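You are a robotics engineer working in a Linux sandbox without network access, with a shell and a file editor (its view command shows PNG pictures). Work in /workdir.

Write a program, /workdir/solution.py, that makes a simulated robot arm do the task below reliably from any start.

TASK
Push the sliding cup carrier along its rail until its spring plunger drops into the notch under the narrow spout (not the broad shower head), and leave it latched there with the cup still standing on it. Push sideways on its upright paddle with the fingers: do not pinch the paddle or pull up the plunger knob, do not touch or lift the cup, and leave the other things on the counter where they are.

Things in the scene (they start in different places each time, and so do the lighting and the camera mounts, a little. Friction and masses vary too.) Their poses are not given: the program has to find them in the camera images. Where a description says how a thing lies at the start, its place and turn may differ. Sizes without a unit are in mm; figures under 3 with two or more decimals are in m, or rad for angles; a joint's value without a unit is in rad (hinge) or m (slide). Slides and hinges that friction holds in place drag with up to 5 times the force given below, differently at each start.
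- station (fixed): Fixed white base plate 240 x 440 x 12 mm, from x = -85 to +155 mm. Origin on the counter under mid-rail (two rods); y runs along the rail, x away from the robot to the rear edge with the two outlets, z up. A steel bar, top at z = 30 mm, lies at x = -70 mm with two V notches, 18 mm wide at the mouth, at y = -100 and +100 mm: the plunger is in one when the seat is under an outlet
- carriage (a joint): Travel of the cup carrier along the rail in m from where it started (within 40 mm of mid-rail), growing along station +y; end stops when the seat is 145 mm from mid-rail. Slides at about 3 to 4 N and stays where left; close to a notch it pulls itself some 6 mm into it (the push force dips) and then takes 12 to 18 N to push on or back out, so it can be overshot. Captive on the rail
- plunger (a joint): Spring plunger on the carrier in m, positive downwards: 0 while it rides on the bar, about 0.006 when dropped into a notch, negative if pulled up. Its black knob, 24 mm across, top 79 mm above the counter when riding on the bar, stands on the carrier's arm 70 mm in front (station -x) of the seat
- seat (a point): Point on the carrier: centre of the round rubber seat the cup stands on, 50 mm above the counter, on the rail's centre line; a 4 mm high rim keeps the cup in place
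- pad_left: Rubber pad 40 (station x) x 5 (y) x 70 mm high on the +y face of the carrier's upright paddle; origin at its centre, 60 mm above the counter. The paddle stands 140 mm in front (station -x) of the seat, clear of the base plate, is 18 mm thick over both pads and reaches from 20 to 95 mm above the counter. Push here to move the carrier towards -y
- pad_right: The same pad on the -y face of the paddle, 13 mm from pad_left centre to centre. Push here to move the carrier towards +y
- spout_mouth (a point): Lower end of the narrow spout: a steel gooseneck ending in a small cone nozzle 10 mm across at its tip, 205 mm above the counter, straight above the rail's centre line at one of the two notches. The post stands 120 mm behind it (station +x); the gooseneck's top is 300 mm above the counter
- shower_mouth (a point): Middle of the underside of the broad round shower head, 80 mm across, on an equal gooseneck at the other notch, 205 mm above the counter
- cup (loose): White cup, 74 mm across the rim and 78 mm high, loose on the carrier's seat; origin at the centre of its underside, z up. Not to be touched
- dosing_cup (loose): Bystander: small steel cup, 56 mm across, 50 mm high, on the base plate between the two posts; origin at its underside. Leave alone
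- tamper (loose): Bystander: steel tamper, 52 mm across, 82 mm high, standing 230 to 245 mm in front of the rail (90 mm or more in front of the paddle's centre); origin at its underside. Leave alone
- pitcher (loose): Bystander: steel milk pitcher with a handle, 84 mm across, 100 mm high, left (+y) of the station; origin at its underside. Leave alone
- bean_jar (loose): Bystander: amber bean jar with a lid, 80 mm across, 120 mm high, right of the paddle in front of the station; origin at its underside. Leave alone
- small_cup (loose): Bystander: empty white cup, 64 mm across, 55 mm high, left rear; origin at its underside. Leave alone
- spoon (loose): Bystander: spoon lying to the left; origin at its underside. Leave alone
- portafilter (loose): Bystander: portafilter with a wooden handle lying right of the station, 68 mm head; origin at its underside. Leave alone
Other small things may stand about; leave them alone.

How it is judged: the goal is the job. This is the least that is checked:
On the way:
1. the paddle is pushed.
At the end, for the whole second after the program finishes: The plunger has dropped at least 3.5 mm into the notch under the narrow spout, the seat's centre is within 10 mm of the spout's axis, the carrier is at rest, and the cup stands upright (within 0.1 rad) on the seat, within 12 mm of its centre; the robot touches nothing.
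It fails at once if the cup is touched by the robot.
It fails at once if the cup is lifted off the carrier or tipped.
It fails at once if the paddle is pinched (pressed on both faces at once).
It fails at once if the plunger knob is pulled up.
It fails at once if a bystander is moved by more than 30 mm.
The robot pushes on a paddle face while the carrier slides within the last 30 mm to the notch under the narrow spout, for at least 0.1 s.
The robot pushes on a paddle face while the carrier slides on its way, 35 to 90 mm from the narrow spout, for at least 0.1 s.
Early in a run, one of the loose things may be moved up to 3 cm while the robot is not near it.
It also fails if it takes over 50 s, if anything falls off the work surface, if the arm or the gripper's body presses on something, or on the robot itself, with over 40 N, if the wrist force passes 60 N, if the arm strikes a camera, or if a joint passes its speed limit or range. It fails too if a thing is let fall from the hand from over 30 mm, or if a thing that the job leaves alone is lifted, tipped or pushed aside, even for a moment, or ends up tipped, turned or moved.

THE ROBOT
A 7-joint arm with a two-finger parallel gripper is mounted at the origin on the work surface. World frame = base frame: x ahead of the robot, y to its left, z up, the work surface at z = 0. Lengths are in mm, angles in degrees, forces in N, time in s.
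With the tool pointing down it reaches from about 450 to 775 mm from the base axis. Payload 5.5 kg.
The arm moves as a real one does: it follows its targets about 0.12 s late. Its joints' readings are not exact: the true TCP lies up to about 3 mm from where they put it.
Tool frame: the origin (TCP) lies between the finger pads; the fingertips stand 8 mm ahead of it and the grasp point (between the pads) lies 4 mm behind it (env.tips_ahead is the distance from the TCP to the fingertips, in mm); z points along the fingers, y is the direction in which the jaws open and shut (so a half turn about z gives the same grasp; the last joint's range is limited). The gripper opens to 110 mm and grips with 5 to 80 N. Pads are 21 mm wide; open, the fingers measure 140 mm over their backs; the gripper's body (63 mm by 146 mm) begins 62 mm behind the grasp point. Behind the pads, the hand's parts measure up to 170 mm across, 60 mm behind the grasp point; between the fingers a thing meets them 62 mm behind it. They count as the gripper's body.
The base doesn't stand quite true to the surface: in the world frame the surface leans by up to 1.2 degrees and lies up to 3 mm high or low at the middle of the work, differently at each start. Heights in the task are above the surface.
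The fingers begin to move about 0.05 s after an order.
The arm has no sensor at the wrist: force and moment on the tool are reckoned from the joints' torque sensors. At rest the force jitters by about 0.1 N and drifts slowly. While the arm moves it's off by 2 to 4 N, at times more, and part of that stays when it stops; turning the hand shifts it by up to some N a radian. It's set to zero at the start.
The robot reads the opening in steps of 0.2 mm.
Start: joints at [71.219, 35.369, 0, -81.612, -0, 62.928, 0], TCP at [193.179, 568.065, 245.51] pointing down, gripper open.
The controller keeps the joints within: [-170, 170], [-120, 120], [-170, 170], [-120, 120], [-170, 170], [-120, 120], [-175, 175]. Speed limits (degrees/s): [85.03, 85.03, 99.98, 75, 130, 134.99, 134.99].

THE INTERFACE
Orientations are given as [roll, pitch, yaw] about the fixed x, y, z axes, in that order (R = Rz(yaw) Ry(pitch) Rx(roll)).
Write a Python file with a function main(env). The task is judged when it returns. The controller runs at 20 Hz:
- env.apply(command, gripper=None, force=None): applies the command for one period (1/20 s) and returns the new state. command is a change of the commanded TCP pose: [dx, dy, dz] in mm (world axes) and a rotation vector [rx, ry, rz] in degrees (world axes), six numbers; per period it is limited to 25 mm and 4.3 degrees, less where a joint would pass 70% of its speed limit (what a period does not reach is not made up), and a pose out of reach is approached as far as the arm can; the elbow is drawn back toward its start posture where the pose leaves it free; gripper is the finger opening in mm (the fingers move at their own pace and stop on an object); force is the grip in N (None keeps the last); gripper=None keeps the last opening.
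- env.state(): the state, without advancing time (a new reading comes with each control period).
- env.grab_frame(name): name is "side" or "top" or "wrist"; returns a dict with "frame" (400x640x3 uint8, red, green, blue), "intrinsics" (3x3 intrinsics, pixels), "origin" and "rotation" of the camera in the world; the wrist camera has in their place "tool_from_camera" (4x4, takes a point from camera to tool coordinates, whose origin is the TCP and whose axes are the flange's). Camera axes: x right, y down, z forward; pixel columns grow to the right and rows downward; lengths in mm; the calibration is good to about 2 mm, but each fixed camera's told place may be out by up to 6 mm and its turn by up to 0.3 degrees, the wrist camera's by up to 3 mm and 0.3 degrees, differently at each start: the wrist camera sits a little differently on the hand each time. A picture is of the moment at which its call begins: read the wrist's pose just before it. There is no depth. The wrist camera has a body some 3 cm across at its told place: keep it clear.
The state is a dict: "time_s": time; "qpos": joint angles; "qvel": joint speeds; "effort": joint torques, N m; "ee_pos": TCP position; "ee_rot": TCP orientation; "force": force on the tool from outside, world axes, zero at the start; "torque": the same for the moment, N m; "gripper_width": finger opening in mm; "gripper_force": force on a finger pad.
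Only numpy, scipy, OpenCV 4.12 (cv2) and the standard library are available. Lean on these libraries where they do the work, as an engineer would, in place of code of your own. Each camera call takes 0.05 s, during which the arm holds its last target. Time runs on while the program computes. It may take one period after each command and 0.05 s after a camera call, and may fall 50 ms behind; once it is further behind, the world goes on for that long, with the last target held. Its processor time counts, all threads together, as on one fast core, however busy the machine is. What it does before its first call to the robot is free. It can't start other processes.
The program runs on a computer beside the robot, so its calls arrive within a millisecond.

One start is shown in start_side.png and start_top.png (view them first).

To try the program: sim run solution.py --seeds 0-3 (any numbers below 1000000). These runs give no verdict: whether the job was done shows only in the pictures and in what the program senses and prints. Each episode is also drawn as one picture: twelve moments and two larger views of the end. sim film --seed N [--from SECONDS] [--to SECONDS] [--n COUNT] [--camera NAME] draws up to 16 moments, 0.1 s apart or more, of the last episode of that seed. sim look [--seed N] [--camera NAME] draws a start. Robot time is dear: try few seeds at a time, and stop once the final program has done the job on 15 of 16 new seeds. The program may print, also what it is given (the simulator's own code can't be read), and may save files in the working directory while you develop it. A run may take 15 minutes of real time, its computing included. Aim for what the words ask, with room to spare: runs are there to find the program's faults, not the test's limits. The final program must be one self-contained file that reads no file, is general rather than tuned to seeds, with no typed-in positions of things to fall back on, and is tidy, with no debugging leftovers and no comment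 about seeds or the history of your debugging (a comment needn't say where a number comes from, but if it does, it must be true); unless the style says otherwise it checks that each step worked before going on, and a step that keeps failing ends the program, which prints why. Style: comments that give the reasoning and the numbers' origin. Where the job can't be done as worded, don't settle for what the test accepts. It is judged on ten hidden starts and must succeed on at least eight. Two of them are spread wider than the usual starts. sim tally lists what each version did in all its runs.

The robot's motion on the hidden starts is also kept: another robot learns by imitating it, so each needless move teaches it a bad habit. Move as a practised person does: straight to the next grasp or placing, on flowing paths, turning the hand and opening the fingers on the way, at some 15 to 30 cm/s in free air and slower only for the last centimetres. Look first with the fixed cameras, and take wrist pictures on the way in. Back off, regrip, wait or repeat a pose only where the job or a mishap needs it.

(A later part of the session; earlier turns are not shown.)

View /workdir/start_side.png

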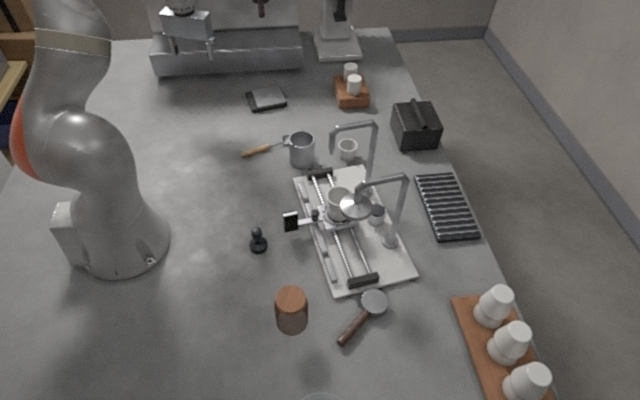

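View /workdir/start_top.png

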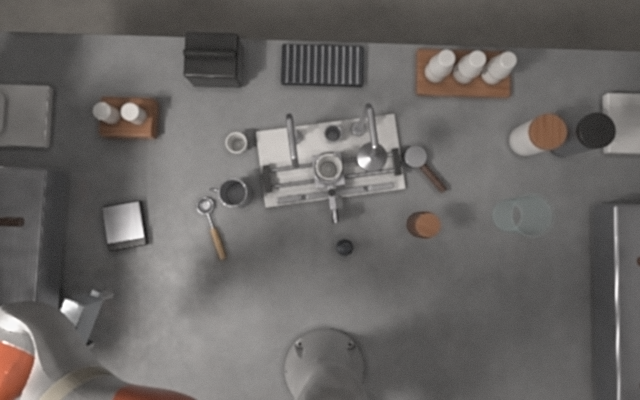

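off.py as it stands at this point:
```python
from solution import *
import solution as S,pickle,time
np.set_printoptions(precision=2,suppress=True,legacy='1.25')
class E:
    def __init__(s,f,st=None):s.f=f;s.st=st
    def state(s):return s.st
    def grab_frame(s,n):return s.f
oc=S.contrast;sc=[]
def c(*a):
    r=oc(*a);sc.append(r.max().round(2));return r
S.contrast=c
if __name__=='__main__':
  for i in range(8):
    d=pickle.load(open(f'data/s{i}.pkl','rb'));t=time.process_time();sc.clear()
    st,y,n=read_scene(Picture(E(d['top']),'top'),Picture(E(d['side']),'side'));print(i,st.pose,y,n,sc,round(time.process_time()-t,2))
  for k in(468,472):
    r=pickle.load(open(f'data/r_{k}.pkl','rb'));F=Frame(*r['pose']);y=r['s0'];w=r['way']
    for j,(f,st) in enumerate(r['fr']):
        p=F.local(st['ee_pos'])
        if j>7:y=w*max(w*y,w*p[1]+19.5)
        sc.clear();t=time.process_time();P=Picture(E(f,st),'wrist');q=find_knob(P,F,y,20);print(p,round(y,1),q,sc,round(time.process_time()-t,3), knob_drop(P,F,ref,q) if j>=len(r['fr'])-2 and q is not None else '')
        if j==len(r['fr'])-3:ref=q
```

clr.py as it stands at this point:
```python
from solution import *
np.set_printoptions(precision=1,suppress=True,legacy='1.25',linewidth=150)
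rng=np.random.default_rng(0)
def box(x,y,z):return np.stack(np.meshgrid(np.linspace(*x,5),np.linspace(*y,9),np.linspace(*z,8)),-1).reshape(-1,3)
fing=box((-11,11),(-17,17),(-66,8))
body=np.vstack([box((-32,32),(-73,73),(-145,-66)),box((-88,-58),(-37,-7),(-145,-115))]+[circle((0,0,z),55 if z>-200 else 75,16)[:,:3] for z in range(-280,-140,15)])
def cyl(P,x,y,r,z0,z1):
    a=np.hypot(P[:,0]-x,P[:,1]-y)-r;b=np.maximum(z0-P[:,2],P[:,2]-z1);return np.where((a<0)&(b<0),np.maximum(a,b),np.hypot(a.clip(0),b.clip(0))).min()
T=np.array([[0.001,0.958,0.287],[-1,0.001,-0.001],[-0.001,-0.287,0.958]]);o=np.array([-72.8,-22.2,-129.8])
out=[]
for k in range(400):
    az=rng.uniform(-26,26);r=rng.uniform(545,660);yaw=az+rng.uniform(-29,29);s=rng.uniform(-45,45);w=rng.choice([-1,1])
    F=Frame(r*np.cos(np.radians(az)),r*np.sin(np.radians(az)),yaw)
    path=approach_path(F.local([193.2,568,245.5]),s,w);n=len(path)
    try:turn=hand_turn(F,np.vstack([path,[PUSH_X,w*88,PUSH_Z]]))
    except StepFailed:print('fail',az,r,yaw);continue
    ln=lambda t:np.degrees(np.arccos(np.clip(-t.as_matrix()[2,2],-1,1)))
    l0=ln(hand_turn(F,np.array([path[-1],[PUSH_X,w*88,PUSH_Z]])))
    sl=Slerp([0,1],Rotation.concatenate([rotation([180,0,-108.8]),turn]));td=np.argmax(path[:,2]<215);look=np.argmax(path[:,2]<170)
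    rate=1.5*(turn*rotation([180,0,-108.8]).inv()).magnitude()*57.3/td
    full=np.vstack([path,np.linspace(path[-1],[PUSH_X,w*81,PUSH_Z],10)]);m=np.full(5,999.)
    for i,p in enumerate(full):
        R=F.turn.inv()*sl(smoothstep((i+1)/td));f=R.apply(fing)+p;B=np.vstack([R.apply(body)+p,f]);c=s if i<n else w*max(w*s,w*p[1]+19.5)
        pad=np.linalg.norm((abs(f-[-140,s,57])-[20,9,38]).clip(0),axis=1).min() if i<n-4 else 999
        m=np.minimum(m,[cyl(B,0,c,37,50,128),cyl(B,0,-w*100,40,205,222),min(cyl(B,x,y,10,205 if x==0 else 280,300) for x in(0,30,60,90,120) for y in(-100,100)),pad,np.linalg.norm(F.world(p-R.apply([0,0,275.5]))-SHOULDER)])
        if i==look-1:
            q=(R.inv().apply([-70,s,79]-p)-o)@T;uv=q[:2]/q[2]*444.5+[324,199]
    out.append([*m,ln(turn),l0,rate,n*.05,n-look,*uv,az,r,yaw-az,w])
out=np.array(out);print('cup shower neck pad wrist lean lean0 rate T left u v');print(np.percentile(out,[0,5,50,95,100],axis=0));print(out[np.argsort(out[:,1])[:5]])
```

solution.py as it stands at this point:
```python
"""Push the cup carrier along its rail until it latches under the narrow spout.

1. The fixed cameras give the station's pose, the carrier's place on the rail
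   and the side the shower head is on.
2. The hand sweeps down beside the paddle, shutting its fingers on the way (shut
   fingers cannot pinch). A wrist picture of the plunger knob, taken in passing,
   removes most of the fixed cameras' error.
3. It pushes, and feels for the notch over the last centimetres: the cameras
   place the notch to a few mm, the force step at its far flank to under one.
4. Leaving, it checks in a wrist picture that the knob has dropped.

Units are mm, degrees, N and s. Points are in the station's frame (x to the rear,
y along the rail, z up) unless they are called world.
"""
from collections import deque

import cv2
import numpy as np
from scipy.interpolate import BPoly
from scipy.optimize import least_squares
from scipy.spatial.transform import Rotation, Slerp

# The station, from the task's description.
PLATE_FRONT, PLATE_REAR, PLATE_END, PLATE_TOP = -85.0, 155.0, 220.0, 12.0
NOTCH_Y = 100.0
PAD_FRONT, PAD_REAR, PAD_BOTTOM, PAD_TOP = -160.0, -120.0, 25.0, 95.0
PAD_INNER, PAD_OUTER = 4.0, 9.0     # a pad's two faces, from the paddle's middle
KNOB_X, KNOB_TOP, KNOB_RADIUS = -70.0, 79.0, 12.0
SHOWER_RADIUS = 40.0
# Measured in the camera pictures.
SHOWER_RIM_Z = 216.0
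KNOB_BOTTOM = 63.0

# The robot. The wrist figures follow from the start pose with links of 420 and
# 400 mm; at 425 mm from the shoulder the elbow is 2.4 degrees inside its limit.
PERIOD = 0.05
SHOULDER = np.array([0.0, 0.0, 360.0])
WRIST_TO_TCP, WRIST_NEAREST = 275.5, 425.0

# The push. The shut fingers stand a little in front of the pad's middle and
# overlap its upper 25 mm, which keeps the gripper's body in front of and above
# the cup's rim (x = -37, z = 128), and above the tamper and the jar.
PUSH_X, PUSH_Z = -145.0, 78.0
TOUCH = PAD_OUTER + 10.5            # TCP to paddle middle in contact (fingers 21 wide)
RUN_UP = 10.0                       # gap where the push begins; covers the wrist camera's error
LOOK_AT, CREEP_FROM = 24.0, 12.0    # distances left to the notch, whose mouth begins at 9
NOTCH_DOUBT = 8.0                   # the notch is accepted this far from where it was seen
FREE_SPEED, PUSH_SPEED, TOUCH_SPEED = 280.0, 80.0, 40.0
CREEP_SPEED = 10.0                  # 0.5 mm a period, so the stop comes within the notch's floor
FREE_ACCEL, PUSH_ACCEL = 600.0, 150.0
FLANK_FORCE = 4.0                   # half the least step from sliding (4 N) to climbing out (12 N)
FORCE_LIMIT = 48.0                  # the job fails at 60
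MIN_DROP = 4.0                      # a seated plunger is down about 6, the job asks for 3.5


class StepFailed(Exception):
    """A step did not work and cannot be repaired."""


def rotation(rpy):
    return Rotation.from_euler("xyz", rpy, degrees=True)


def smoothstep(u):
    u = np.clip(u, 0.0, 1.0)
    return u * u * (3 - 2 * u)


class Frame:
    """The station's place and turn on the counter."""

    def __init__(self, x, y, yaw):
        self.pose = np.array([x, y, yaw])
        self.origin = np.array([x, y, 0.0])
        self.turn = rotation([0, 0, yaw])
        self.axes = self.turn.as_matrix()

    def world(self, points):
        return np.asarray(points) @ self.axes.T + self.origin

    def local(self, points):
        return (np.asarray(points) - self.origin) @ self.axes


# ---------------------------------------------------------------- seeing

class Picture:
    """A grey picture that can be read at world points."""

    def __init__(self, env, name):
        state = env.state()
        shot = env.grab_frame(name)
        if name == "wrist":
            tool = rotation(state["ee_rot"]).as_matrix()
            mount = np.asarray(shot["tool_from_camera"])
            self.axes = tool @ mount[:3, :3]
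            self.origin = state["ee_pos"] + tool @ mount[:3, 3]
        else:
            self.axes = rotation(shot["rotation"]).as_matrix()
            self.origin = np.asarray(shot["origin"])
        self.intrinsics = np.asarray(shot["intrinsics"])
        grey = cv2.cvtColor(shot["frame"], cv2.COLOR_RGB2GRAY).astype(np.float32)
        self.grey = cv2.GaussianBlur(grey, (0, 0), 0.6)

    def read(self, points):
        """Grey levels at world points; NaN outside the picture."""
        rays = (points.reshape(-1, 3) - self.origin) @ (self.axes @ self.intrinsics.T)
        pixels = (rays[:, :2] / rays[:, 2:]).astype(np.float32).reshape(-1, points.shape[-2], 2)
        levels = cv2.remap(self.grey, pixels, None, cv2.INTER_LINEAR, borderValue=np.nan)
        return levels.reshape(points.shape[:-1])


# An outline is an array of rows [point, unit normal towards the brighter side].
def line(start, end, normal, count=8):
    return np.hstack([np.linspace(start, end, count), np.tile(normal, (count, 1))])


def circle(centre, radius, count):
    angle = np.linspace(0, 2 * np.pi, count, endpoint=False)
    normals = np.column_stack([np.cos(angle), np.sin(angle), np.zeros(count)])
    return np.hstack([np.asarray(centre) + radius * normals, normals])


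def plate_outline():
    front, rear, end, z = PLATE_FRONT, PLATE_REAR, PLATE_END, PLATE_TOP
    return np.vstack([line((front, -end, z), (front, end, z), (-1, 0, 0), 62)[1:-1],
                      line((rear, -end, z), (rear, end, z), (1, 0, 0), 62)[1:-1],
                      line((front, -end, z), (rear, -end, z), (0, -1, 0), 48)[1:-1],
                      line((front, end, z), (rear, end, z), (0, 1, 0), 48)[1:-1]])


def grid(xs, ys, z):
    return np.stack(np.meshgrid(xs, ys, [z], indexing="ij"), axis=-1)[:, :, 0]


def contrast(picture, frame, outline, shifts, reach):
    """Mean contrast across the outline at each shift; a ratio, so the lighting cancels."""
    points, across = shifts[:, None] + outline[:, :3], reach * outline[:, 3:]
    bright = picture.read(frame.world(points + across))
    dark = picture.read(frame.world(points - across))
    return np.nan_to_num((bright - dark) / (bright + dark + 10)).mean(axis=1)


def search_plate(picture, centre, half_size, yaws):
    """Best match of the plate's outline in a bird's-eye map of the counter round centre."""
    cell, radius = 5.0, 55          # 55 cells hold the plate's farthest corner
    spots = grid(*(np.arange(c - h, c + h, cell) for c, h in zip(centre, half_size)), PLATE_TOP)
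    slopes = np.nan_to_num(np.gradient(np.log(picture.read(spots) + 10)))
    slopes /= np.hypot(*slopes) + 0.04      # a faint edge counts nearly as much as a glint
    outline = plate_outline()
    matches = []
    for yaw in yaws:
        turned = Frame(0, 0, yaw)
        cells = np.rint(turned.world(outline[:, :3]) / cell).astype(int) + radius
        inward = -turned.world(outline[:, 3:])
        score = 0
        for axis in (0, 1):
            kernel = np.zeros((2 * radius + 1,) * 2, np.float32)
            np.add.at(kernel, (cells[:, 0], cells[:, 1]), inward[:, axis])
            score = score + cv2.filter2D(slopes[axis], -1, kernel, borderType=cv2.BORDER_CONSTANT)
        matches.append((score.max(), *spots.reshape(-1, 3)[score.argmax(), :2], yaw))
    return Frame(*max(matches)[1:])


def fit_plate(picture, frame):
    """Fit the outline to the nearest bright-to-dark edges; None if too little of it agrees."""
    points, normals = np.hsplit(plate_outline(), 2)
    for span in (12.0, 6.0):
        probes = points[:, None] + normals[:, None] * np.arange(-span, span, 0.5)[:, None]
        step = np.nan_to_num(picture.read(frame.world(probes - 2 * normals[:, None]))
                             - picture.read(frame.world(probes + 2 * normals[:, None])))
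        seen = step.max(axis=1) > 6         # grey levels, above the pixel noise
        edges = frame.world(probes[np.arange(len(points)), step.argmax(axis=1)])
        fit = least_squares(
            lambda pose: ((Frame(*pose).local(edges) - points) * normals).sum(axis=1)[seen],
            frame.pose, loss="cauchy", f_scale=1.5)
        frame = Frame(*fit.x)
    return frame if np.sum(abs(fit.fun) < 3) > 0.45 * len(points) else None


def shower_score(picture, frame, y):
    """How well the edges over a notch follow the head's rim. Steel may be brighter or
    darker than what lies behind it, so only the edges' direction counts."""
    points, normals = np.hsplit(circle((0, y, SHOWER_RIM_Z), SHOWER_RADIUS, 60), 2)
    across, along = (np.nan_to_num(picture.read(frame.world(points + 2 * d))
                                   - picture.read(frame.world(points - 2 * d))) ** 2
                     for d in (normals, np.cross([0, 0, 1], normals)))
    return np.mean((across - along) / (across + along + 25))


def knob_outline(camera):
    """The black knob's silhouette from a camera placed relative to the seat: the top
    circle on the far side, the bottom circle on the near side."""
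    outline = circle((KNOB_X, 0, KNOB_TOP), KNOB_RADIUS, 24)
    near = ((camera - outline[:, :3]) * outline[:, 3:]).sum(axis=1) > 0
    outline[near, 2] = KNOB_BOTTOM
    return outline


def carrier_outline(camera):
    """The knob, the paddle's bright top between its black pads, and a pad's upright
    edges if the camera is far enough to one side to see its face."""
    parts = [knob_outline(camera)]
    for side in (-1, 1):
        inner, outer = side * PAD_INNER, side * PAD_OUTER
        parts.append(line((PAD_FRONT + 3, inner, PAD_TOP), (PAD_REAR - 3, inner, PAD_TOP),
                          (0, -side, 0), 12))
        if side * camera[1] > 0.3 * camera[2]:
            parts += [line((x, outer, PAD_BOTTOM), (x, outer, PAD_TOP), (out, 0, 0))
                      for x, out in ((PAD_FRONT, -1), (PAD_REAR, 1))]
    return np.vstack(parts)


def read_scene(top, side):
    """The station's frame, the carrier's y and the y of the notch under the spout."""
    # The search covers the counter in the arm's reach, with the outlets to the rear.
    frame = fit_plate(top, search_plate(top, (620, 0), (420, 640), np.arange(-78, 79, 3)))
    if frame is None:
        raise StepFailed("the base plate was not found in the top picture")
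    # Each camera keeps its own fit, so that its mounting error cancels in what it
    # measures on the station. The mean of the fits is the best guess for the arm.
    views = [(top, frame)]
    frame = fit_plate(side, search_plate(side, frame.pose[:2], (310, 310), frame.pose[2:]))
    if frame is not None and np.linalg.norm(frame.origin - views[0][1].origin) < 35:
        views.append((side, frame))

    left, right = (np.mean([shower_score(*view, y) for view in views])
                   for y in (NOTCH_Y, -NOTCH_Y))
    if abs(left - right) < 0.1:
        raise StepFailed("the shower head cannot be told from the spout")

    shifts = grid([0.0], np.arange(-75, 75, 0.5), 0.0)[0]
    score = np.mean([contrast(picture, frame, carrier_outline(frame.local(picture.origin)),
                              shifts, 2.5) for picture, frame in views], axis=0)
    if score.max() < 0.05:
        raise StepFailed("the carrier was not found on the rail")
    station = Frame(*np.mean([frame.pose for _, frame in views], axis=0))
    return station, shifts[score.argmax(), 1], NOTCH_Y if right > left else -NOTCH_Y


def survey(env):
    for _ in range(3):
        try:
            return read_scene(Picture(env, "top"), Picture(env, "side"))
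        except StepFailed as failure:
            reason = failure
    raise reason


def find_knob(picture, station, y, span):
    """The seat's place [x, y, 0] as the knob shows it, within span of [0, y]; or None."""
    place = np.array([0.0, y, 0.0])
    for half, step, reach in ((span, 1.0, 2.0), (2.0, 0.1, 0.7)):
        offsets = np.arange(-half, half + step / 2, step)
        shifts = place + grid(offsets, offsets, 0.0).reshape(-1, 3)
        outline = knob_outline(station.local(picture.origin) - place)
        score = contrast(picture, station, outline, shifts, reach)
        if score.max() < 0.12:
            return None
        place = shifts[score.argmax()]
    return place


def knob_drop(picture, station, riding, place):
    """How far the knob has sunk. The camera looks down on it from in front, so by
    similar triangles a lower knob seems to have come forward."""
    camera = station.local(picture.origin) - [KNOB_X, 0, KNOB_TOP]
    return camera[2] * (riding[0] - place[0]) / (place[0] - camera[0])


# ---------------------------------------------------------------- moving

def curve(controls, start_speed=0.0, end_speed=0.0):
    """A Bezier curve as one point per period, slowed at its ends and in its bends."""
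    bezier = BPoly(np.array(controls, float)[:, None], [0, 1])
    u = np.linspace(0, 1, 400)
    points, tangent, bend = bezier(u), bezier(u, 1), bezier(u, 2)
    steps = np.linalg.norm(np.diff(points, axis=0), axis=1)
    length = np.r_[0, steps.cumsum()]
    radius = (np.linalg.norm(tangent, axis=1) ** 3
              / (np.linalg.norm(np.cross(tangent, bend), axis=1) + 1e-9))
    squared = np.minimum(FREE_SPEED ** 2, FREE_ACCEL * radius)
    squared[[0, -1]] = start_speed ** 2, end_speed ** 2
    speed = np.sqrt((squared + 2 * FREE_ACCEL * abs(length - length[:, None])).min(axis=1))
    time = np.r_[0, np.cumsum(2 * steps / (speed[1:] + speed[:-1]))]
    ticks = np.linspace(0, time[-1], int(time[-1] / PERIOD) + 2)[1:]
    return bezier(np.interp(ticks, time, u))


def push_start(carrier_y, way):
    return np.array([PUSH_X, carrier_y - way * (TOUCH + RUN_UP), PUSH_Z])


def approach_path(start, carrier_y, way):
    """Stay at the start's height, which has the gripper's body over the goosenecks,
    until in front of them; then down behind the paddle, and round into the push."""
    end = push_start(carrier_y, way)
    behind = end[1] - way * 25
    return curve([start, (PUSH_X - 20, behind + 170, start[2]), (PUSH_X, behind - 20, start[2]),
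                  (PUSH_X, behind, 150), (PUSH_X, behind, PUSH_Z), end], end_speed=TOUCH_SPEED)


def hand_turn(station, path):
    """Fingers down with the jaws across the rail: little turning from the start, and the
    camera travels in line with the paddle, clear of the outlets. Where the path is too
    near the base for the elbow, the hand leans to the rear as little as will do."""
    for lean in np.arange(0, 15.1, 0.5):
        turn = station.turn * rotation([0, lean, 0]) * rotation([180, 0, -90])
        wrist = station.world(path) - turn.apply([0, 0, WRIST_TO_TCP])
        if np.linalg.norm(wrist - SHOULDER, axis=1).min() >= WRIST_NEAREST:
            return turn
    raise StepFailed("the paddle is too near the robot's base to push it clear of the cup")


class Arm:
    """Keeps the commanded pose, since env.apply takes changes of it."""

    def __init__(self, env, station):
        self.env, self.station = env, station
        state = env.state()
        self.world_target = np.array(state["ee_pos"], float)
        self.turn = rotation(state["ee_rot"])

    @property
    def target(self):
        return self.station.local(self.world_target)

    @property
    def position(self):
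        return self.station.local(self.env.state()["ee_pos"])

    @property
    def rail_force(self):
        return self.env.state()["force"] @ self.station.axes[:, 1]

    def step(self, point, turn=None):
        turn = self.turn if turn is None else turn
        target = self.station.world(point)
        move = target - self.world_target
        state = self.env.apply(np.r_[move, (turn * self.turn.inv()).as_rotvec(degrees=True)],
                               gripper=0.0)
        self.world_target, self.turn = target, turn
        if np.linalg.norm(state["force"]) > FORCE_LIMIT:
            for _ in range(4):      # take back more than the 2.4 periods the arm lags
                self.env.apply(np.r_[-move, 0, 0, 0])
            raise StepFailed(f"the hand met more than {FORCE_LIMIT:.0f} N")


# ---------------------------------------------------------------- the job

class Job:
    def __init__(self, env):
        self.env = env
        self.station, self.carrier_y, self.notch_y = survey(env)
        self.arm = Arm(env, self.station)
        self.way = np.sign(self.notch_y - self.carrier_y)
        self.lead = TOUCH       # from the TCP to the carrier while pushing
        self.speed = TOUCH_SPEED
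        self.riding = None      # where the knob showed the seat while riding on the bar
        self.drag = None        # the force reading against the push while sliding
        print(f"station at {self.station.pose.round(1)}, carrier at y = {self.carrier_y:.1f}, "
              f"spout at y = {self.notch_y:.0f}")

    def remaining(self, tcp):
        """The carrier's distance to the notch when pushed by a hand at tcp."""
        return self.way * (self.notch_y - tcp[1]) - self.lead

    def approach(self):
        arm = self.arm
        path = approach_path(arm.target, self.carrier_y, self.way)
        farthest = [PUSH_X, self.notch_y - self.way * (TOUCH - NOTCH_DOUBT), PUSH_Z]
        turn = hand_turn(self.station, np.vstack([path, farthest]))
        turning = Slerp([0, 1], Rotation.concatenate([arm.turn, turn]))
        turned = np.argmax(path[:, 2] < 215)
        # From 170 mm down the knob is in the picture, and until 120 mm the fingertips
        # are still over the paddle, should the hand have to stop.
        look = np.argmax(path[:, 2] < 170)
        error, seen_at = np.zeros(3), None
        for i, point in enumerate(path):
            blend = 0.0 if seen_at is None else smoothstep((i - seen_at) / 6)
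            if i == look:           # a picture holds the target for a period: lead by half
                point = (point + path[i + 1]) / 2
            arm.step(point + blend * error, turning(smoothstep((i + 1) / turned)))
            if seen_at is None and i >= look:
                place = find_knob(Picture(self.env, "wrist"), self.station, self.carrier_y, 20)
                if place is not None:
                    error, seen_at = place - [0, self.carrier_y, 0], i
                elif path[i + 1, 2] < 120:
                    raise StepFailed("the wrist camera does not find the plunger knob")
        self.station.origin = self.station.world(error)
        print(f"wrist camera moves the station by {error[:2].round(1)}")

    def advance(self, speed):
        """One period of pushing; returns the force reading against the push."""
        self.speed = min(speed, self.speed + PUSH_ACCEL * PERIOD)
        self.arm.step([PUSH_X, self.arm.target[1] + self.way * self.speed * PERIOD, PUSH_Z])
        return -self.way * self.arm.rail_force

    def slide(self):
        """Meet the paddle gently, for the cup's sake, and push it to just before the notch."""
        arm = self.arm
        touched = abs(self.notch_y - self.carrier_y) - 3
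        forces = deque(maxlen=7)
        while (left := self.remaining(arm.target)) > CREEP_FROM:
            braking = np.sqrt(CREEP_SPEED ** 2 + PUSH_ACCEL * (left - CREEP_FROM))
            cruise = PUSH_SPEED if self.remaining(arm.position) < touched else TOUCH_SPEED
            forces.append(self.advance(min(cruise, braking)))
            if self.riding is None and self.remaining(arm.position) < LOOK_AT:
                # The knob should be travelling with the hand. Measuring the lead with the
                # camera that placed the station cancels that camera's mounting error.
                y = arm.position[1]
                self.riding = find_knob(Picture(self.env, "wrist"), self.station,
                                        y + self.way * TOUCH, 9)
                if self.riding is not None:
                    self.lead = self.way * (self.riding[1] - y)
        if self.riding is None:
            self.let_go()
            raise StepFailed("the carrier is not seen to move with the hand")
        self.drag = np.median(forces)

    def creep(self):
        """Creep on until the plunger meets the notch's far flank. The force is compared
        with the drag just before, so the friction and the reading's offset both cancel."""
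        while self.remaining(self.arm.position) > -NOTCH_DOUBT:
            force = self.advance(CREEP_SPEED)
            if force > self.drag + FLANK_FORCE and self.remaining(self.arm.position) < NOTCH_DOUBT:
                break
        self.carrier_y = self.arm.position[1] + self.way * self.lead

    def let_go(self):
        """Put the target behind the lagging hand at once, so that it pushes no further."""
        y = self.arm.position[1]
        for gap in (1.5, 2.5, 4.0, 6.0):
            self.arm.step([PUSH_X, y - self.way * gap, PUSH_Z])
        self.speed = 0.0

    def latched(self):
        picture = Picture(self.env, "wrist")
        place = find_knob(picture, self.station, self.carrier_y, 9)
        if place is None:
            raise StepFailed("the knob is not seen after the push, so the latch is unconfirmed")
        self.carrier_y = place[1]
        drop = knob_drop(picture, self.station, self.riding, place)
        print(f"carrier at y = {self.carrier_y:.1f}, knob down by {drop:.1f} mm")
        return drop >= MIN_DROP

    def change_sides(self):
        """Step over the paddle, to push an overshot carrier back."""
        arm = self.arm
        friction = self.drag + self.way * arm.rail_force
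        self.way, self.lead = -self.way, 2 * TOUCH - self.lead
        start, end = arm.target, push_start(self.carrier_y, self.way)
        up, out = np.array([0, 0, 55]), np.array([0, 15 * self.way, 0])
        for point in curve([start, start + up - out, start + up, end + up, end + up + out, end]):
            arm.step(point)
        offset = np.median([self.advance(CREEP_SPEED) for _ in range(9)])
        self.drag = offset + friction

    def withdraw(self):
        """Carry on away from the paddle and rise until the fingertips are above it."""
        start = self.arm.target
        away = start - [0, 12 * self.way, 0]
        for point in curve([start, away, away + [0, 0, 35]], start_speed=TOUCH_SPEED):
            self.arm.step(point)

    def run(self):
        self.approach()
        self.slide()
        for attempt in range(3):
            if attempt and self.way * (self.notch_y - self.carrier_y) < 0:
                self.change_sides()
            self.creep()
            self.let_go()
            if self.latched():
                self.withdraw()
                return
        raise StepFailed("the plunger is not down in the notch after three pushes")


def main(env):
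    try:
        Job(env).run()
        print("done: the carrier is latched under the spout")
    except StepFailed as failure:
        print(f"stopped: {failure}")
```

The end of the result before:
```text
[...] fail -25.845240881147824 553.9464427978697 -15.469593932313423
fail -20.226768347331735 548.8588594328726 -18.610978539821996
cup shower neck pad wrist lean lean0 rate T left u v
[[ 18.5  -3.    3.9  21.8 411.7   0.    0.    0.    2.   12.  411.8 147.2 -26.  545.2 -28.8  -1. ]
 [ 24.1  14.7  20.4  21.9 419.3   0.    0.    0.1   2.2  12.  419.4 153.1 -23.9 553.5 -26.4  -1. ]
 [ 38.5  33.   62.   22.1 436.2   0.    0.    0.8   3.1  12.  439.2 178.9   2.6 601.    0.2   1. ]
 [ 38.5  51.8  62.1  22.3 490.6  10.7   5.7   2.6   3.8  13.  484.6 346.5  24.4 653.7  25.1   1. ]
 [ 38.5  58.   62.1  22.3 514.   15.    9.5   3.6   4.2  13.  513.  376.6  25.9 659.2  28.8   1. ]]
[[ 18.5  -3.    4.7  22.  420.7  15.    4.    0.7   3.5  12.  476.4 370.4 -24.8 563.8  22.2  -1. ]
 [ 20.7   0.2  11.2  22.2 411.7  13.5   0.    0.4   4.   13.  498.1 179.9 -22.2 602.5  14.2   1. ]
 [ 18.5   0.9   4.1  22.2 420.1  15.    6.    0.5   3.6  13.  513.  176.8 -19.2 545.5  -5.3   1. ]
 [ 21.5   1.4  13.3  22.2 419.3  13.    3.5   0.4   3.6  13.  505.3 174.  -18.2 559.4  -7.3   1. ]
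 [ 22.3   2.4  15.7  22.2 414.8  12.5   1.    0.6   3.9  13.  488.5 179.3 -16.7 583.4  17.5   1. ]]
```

```bash
cd /workdir; cat > ov.py <<'E'
from off import *
I=[]
for k,js in((468,(5,10,12)),(472,(5,11,12))):
    r=pickle.load(open(f'data/r_{k}.pkl','rb'));F=Frame(*r['pose']);w=r['way']
    for j in js:
        f,st=r['fr'][j];p=F.local(st['ee_pos']);y=r['s0'] if j<8 else p[1]+w*19.5
        if (k,j)==(468,12):y=102
        P=Picture(E(f,st),'wrist');q=find_knob(P,F,y,12)
        def px(X):
            c=(F.world(X)-P.origin)@P.axes@P.intrinsics.T;return c[...,:2]/c[...,2:]
        u=px(q+[-70,0,70]).astype(int)-60
        im=cv2.copyMakeBorder(f['frame'][...,::-1].copy(),0,80,0,80,0)[u[1]:u[1]+120,u[0]:u[0]+120]
        im=cv2.resize(im,None,fx=5,fy=5,interpolation=cv2.INTER_CUBIC)
        for a in px(knob_outline(F.local(P.origin)-q)[:,:3]+q):cv2.circle(im,tuple(((a-u+.5)*5).astype(int).tolist()),3,(0,0,255),-1)
        I.append(im)
cv2.imwrite('pics/ov.png',np.vstack([np.hstack(I[:3]),np.hstack(I[3:])]))
for i in range(8):
    g=pickle.load(open(f'data/s{i}.pkl','rb'))['wrist']['frame'][370:,250:400].mean((1,2));print(370+abs(np.diff(g)).argmax(),abs(np.diff(g)).max().round())
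E
python3 ov.py
```

View /workdir/pics/ov.png

```text
395 31.0
390 28.0
393 24.0
387 19.0
370 31.0
370 3.0
392 32.0
385 31.0
```

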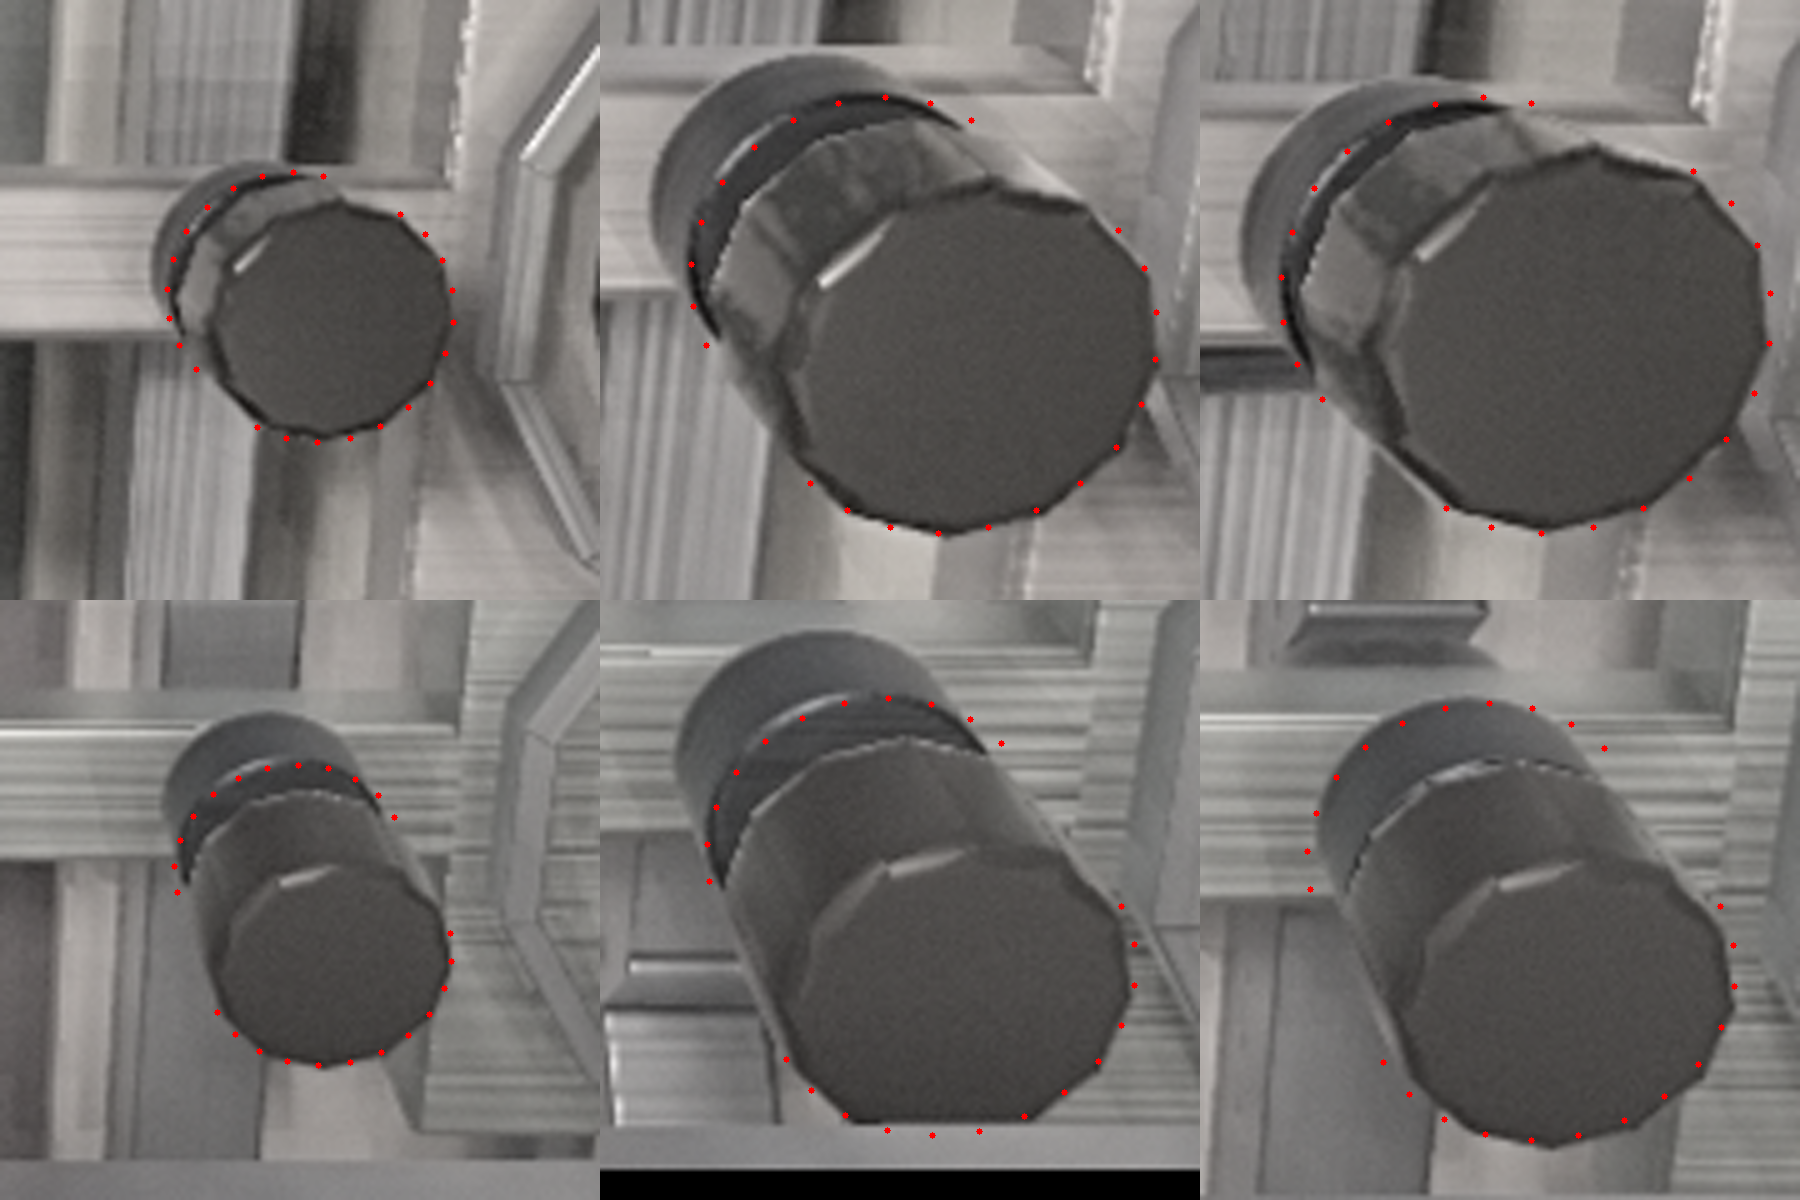

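```bash
cd /workdir; cat > cal.py <<'E'
from off import *
D=[]
for k,js in((468,range(3,11)),(472,(3,4,5,10,11))):
    r=pickle.load(open(f'data/r_{k}.pkl','rb'));F=Frame(*r['pose']);w=r['way']
    for j in js:
        f,st=r['fr'][j];p=F.local(st['ee_pos']);y=r['s0'] if j<9 else p[1]+w*19.5
        P=Picture(E(f,st),'wrist');q=find_knob(P,F,y,12);cam=F.local(P.origin)-q
        def arc(z,rad,sg):
            o=circle((-70,0,z),rad,36);return o[sg*(o[:,3:]@(cam-[-70,0,0]))>0]
        sh=q+grid(*[np.arange(-2,2,.1)]*2,0.).reshape(-1,3)
        b=max((oc(P,F,arc(79,rad,-1),sh,.6).max(),rad) for rad in(11.4,11.6,11.8,12,12.2))
        q=sh[oc(P,F,arc(79,11.8,-1),sh,.6).argmax()]
        zs=np.arange(40,58,.5);rs=np.arange(9,13,.25)
        M=np.array([[oc(P,F,arc(z,rad,1),q[None],.6)[0] for rad in rs] for z in zs]);D.append(M)
        i,m=np.unravel_index(M.argmax(),M.shape);print(k,j,b,zs[i],rs[m],M.max())
M=np.mean(D,0);i,m=np.unravel_index(M.argmax(),M.shape);print(zs[i],rs[m])
E
python3 cal.py
```

```text
468 3 (0.2604209, 11.4) 49.0 10.25 0.21429887
468 4 (0.2098127, 11.6) 48.0 10.25 0.21718901
468 5 (0.24590284, 11.6) 46.0 10.0 0.184445
468 6 (0.28436917, 11.6) 47.5 10.5 0.21133196
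468 7 (0.32252035, 11.8) 47.5 10.5 0.2456633
468 8 (0.34261745, 11.8) 47.5 10.5 0.25805557
468 9 (0.3351027, 11.6) 48.0 10.75 0.26000392
468 10 (0.34322262, 11.6) 47.5 10.5 0.2590247
472 3 (0.25287881, 11.4) 50.0 10.75 0.17253539
472 4 (0.2329451, 11.8) 49.5 10.75 0.17166182
472 5 (0.27503666, 11.6) 49.5 10.75 0.18183373
472 10 (0.25217548, 11.8) 50.0 10.75 0.18318251
472 11 (0.25685728, 11.8) 50.0 10.75 0.19379486
49.5 10.75
```

```bash
cd /workdir; cat > ed.py <<'E'
s=open('solution.py').read()
def rep(a,b):
    global s
    assert s.count(a)==1,a
    s=s.replace(a,b)
def between(a,b,new):
    global s
    i=s.index(a);j=s.index(b,i);s=s[:i]+new+s[j:]
rep('''# Measured in the camera pictures.
SHOWER_RIM_Z = 216.0
KNOB_BOTTOM = 63.0
''','''# Measured in the camera pictures. The collar is the plunger's dark guide on the carrier.
SHOWER_RIM_Z = 216.0
COLLAR_FOOT, COLLAR_RADIUS = 49.0, 10.7
''')
between('LOOK_AT, CREEP','FREE_SPEED,','''LOOK_Z = 150.0                      # from about here up the wrist camera sees the whole knob
CLEAR_Z = 120.0                     # fingertips 17 mm over the paddle
NOTCH_DOUBT = 9.0                   # the notch is accepted this far from where it was seen
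CREEP_FROM = 13.0                   # leaves the lagging arm 4 mm to slow down before that
''')
rep("so the stop comes within the notch's floor","so the stop overshoots by under 1 mm")
between('def knob_outline','def carrier_outline','''def knob_outline(camera, drop=0.0):
    """The plunger's dark silhouette from a camera placed relative to the seat, as two
    arcs: the far side of the knob's top and the near side of the collar's foot."""
    top = circle((KNOB_X, 0, KNOB_TOP - drop), KNOB_RADIUS, 32)
    foot = circle((KNOB_X, 0, COLLAR_FOOT), COLLAR_RADIUS, 32)
    near = top[:, 3:] @ (camera - [KNOB_X, 0, 0]) > 0
    return [top[~near], foot[near]]


''')
rep('parts = [knob_outline(camera)]','parts = knob_outline(camera)')
between('def find_knob','# ---------------------------------------------------------------- moving','''def find_knob(picture, station, y):
    """The seat's place [x, y, 0] near [0, y] and the knob's drop, from a wrist picture;
    or None. The drop has a bias of a mm or two, so only its changes are to be used."""
    def match(outline, centre, half, step, reach):
        offsets = np.arange(-half, half + step / 2, step)
        shifts = centre + grid(offsets, offsets, 0.0).reshape(-1, 3)
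        score = contrast(picture, station, outline, shifts, reach)
        return shifts[score.argmax()], score.max()

    # A half-dropped knob is near enough to either state for the rough search.
    camera, place = station.local(picture.origin), np.array([0.0, y, 0.0])
    place, _ = match(np.vstack(knob_outline(camera - place, 3.0)), place, 22.0, 1.0, 2.5)
    (top, top_score), (foot, foot_score) = (match(arc, place, 3.6, 0.15, 0.7)
                                            for arc in knob_outline(camera - place, 3.0))
    if min(top_score, foot_score) < 0.07:       # about half of what a true match scores
        return None
    # The camera looks down at a slant, so a lower knob seems to have come towards it.
    sight = camera - foot - [KNOB_X, 0, KNOB_TOP]
    return foot, 3.0 + sight[2] * ((top - foot) @ sight) / (sight[:2] @ sight[:2])


''')
between('def approach_path','class Arm','''def plan_approach(station, start, start_turn, carrier_y, way):
    """The path to the start of the push, and the hand's turn at each of its points.

    The path keeps the start's height, which has the gripper's body over the goosenecks,
    until it is in front of them, then comes down behind the paddle and rounds into the
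    push. The jaws end up across the rail: that is little turning, and the camera then
    travels in line with the paddle, clear of the outlets. Near the robot's base the
    elbow runs out of range; then the path arcs higher and, only if that will not do,
    the hand leans to the rear (at 13 degrees its body is still 20 mm from the cup).
    """
    end = push_start(carrier_y, way)
    behind = end[1] - way * 25
    stroke = np.linspace(end, [PUSH_X, way * (NOTCH_Y + NOTCH_DOUBT - TOUCH), PUSH_Z], 8)
    paths = [curve([start, (PUSH_X, behind + 170, z), (PUSH_X, behind - 20, z),
                    (PUSH_X, behind, z - 95), (PUSH_X, behind, PUSH_Z), end], end_speed=TOUCH_SPEED)
             for z in start[2] + np.arange(0, 161, 32)]

    def in_reach(points, turns):
        wrist = station.world(points) - turns.apply([0, 0, WRIST_TO_TCP])
        return np.linalg.norm(wrist - SHOULDER, axis=1).min() >= WRIST_NEAREST

    for lean in range(14):
        turn = station.turn * rotation([0, lean, 0]) * rotation([180, 0, -90])
        if not in_reach(stroke, turn):
            continue
        turning = Slerp([0, 1], Rotation.concatenate([start_turn, turn]))
        for path in paths:
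            turns = turning(smoothstep(np.arange(len(path)) / (0.7 * len(path))))
            if in_reach(path, turns):
                return path, turns
    raise StepFailed("the paddle is too near the robot's base to push it clear of the cup")


''')
between('class Job','def main','''class Job:
    def __init__(self, env):
        self.env = env
        self.station, self.carrier_y, self.notch_y = survey(env)
        self.arm = Arm(env, self.station)
        self.way = np.sign(self.notch_y - self.carrier_y)
        self.riding = None      # the knob's apparent drop while it rides on the bar
        self.friction = None    # the force it takes to slide the carrier
        print(f"station at {self.station.pose.round(1)}, carrier at y = {self.carrier_y:.1f}, "
              f"spout at y = {self.notch_y:.0f}")

    def remaining(self, tcp):
        """The carrier's distance to the notch when pushed by a hand at tcp."""
        return self.way * (self.notch_y - tcp[1]) - TOUCH

    def look(self):
        return find_knob(Picture(self.env, "wrist"), self.station, self.carrier_y)

    def approach(self):
        """Sweep to the start of the push, correcting by a wrist picture on the way down."""
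        arm = self.arm
        path, turns = plan_approach(self.station, arm.target, arm.turn, self.carrier_y, self.way)
        first_look = np.argmax(path[:, 2] < LOOK_Z + 20)
        error, seen_at = np.zeros(3), None
        for i, point in enumerate(path):
            if i == first_look:     # a picture holds the target for a period: lead by half
                point = (point + path[i + 1]) / 2
            if seen_at is not None:
                point = point + error * smoothstep((i - seen_at) / 6)
            arm.step(point, turns[i])
            if seen_at is None and i >= first_look:
                if knob := self.look():
                    place, self.riding = knob
                    error, seen_at = place - [0, self.carrier_y, 0], i
                elif path[i + 1, 2] < CLEAR_Z:
                    raise StepFailed("the wrist camera does not find the plunger knob")
        self.station.origin = self.station.world(error)
        print(f"the wrist camera moves the station by {error[:2].round(1)}")

    def advance(self, speed):
        """One period of pushing; returns the force reading against the push."""
        self.arm.step([PUSH_X, self.arm.target[1] + self.way * speed * PERIOD, PUSH_Z])
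        return -self.way * self.arm.rail_force

    def slide(self):
        """Meet the paddle gently, for the cup's sake, and push it to just before the
        notch. Returns the force reading while sliding there."""
        touching = abs(self.notch_y - self.carrier_y)
        speed, forces = TOUCH_SPEED, []
        while (left := self.remaining(self.arm.target) - CREEP_FROM) > 0:
            if self.remaining(self.arm.position) < touching:
                speed += PUSH_ACCEL * PERIOD
            speed = min(speed, PUSH_SPEED, np.sqrt(CREEP_SPEED ** 2 + 2 * PUSH_ACCEL * left))
            forces.append(self.advance(speed))
        return np.median(forces[-7:])

    def creep(self, sliding):
        """Creep on until the plunger meets the notch's far flank. The force is compared
        with the reading while sliding, so the friction and the offset both cancel."""
        felt = False
        while not felt and self.remaining(self.arm.position) > -NOTCH_DOUBT:
            force = self.advance(CREEP_SPEED)
            felt = force > sliding + FLANK_FORCE and self.remaining(self.arm.position) < NOTCH_DOUBT
        y = self.arm.position[1]
        self.carrier_y = y + self.way * TOUCH
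        # The target goes behind the lagging hand at once, so that it pushes no further.
        for gap in (1.5, 2.5, 4.0):
            self.arm.step([PUSH_X, y - self.way * gap, PUSH_Z])
        if self.friction is None:
            self.friction = max(sliding + self.way * self.arm.rail_force, 3.0)
        print(f"notch {'felt at' if felt else 'not felt up to'} y = {self.carrier_y:.1f}")

    def withdraw(self):
        """Leave the paddle and rise until the knob is in view."""
        start = self.arm.target
        away = start - [0, 8 * self.way, 0]
        for point in curve([start, away, (*away[:2], LOOK_Z)], start_speed=TOUCH_SPEED):
            self.arm.step(point)

    def latched(self):
        knob = self.look() or self.look()
        if not knob:
            raise StepFailed("the knob is not seen where the push should have left it")
        self.carrier_y, drop = knob[0][1], knob[1] - self.riding
        print(f"carrier seen at y = {self.carrier_y:.1f}, knob down by {drop:.1f} mm")
        return drop >= MIN_DROP and abs(self.carrier_y - self.notch_y) < NOTCH_DOUBT

    def return_to_paddle(self):
        """After a miss, come down on the side that pushes towards the notch. Returns the
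        force reading to expect while sliding: the offset in free air plus the friction."""
        self.way = np.copysign(1.0, self.notch_y - self.carrier_y)
        end = push_start(self.carrier_y, self.way)
        above = (PUSH_X, end[1] - 20 * self.way, LOOK_Z)
        for point in curve([self.arm.target, above, (*above[:2], PUSH_Z), end]):
            self.arm.step(point)
        return np.median([self.advance(CREEP_SPEED) for _ in range(10)][4:]) + self.friction

    def run(self):
        self.approach()
        for attempt in range(3):
            self.creep(self.return_to_paddle() if attempt else self.slide())
            self.withdraw()
            if self.latched():
                return
        raise StepFailed("the plunger is not down in the notch after three pushes")


''')
rep('from collections import deque\n\n','')
rep('600.0, 150.0','600.0, 120.0')
open('solution.py','w').write(s)

s=open('clr.py').read()
between('    path=approach_path','    full=','''    try:path,turns=plan_approach(F,F.local([193.2,568,245.5]),rotation([180,0,-108.8]),s,w)
    except StepFailed:print('fail',az,r,yaw);continue
    n=len(path);turn=turns[-1];ln=lambda t:np.degrees(np.arccos(np.clip(-t.as_matrix()[2,2],-1,1)));l0=path[:,2].max();look=np.argmax(path[:,2]<170)
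    rate=(turns[1:]*turns[:-1].inv()).magnitude().max()*57.3
''')
rep('sl(smoothstep((i+1)/td))','turns[min(i,n-1)]')
open('clr.py','w').write(s)
s=open('off.py').read()
between('q=find_knob','        if j==len','q=find_knob(P,F,y);print(p,round(y,1),q,sc,round(time.process_time()-t,3))\n')
open('off.py','w').write(s)
E
python3 ed.py; python3 off.py; python3 clr.py
```

```text
0 [ 549.53 -151.01  -27.92] 31.5 100.0 [0.17, 0.18] 0.53
1 [539.96 179.03  38.78] -8.0 -100.0 [0.15, 0.17] 0.57
2 [ 568.32 -111.25  -32.55] 16.5 100.0 [0.15, 0.13] 0.51
3 [ 599.56 -159.87  -16.04] -11.0 -100.0 [0.15, 0.27] 0.52
4 [580.43 -34.77 -20.27] -8.5 -100.0 [0.13, 0.14] 0.5
5 [629.35 -17.57  -5.45] -11.5 100.0 [0.14, 0.22] 0.51
6 [560.64  48.76 -12.6 ] 12.0 100.0 [0.13, 0.19] 0.51
7 [605.25  -8.76 -17.25] 27.0 -100.0 [0.15, 0.17] 0.52
[-400.74  287.85  243.84] 31.0 None [0.0, 0.0, 0.0] 0.044
[-332.96  229.69  241.36] 31.0 None [0.07, 0.0, 0.07] 0.029
[-268.78  167.86  236.06] 31.0 (array([ 5. , 27.9,  0. ]), 1.2727521573523048) [0.42, 0.38, 0.23] 0.032
[-212.81  104.5   224.87] 31.0 (array([ 5.25, 28.2 ,  0.  ]), 1.0219214216292667) [0.35, 0.27, 0.24] 0.034
[-170.83   44.45  201.38] 31.0 (array([ 5.3 , 28.35,  0.  ]), 0.6012148978789442) [0.25, 0.21, 0.24] 0.026
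[-150.18    2.19  158.11] 31.0 (array([ 5.45, 28.8 ,  0.  ]), 0.21232137756043823) [0.24, 0.26, 0.2] 0.027
[-146.2   -11.05  111.56] 31.0 (array([ 5.4 , 28.85,  0.  ]), -1.3167443137690196) [0.26, 0.29, 0.21] 0.029
[-146.06  -11.19   78.22] 31.0 (array([ 5.8, 28.7,  0. ]), -0.8050967416937795) [0.28, 0.33, 0.25] 0.031
[-146.      4.74   75.99] 31.0 (array([ 5.7 , 28.65,  0.  ]), -0.5079639429773799) [0.29, 0.35, 0.27] 0.03
[-146.02   24.42   76.03] 43.9 (array([ 5.7 , 41.27,  0.  ]), -0.4493922101705481) [0.29, 0.34, 0.28] 0.028
[-146.04   44.45   76.03] 64.0 (array([ 5.7, 61.3,  0. ]), -0.9473855580696067) [0.29, 0.34, 0.28] 0.028
[-146.     85.12   76.02] 104.6 (array([  5.75, 101.82,   0.  ]), 0.2130774853915276) [0.29, 0.34, 0.28] 0.027
[-145.99   65.63   76.  ] 104.6 (array([  5.8 , 101.72,   0.  ]), 0.11798415974642085) [0.27, 0.34, 0.24] 0.03
[-95.87 303.11 242.53] -9.0 None [0.0, 0.0, 0.0] 0.024
[-112.45  239.57  238.08] -9.0 None [0.01, 0.0, 0.01] 0.024
[-126.8   176.12  228.63] -9.0 None [0.16, 0.0, 0.2] 0.025
[-137.53  117.34  209.78] -9.0 (array([  4.1, -13.8,   0. ]), 0.8604071831938711) [0.32, 0.27, 0.2] 0.019
[-143.54   71.68  177.17] -9.0 (array([  4.3, -13.8,   0. ]), 0.4581034335242036) [0.28, 0.26, 0.2] 0.019
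[-145.54   46.52  136.72] -9.0 (array([  4.3 , -13.65,   0.  ]), 0.3704769159013055) [0.28, 0.29, 0.2] 0.025
[-145.95   36.58  102.  ] -9.0 (array([  4.25, -13.65,   0.  ]), 9.211693318885565) [0.23, 0.15, 0.22] 0.026
[-146.05   33.17   77.62] -9.0 None [0.15, 0.16, 0.05] 0.027
[-146.     17.26   76.  ] -9.0 (array([  4.3, -13.5,   0. ]), 0.8687991981785745) [0.19, 0.07, 0.22] 0.026
[-145.97   -2.29   75.94] -21.8 (array([  4.35, -24.59,   0.  ]), 0.618082483216114) [0.29, 0.26, 0.21] 0.026
[-145.9   -22.22   75.87] -41.7 (array([  4.35, -44.37,   0.  ]), 0.5263216281646508) [0.29, 0.27, 0.21] 0.028
[-145.9   -42.2    75.85] -61.7 (array([  4.35, -64.35,   0.  ]), 0.5262981931207142) [0.28, 0.28, 0.21] 0.037
[-146.04  -85.31   75.94] -104.8 (array([   4.45, -107.31,    0.  ]), 6.87456866024206) [0.24, 0.26, 0.21] 0.032
[-146.    -65.65   76.  ] -104.8 None [0.14, 0.02, 0.23] 0.021
cup shower neck pad wrist lean lean0 rate T left u v
[[ 23.8  10.2  13.7  18.2 425.    0.  245.5   0.    2.   11.  408.  119.3 -26.  545.2 -28.8  -1. ]
 [ 29.7  21.4  36.1  18.9 425.5   0.  245.5   0.1   2.3  11.  414.2 120.4 -24.2 552.4 -26.4  -1. ]
 [ 38.5  33.4  62.   22.  436.4   0.  245.5   0.7   3.2  12.  431.5 169.4   2.2 600.6   0.5   1. ]
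 [ 38.5  52.   62.1  22.2 491.9   6.  330.9   2.4   4.1  13.  455.  342.1  24.4 653.5  25.2   1. ]
 [ 38.5  57.8  62.1  22.3 514.3  11.  356.1   3.1   4.5  13.  472.6 349.6  25.9 659.2  28.8   1. ]]
[[ 25.9  10.2  29.1  18.9 428.7   9.  330.9   0.7   4.2  11.  464.9 123.  -16.4 553.5  24.2   1. ]
 [ 25.9  10.6  29.1  18.3 426.3   9.  356.1   0.2   4.4  11.  465.6 122.7 -25.8 553.9  10.4   1. ]
 [ 28.3  14.9  35.4  22.1 429.6   7.  245.5   0.6   3.2  13.  463.4 169.    5.2 548.3  -9.3   1. ]
 [ 28.3  14.9  36.1  21.9 430.1   7.  245.5   0.5   2.6  12.  449.3 344.6   5.6 555.7 -15.   -1. ]
 [ 28.3  14.9  36.1  22.  425.6   7.  245.5   2.4   2.5  12.  432.6 346.4  16.3 554.8  21.1  -1. ]]
```

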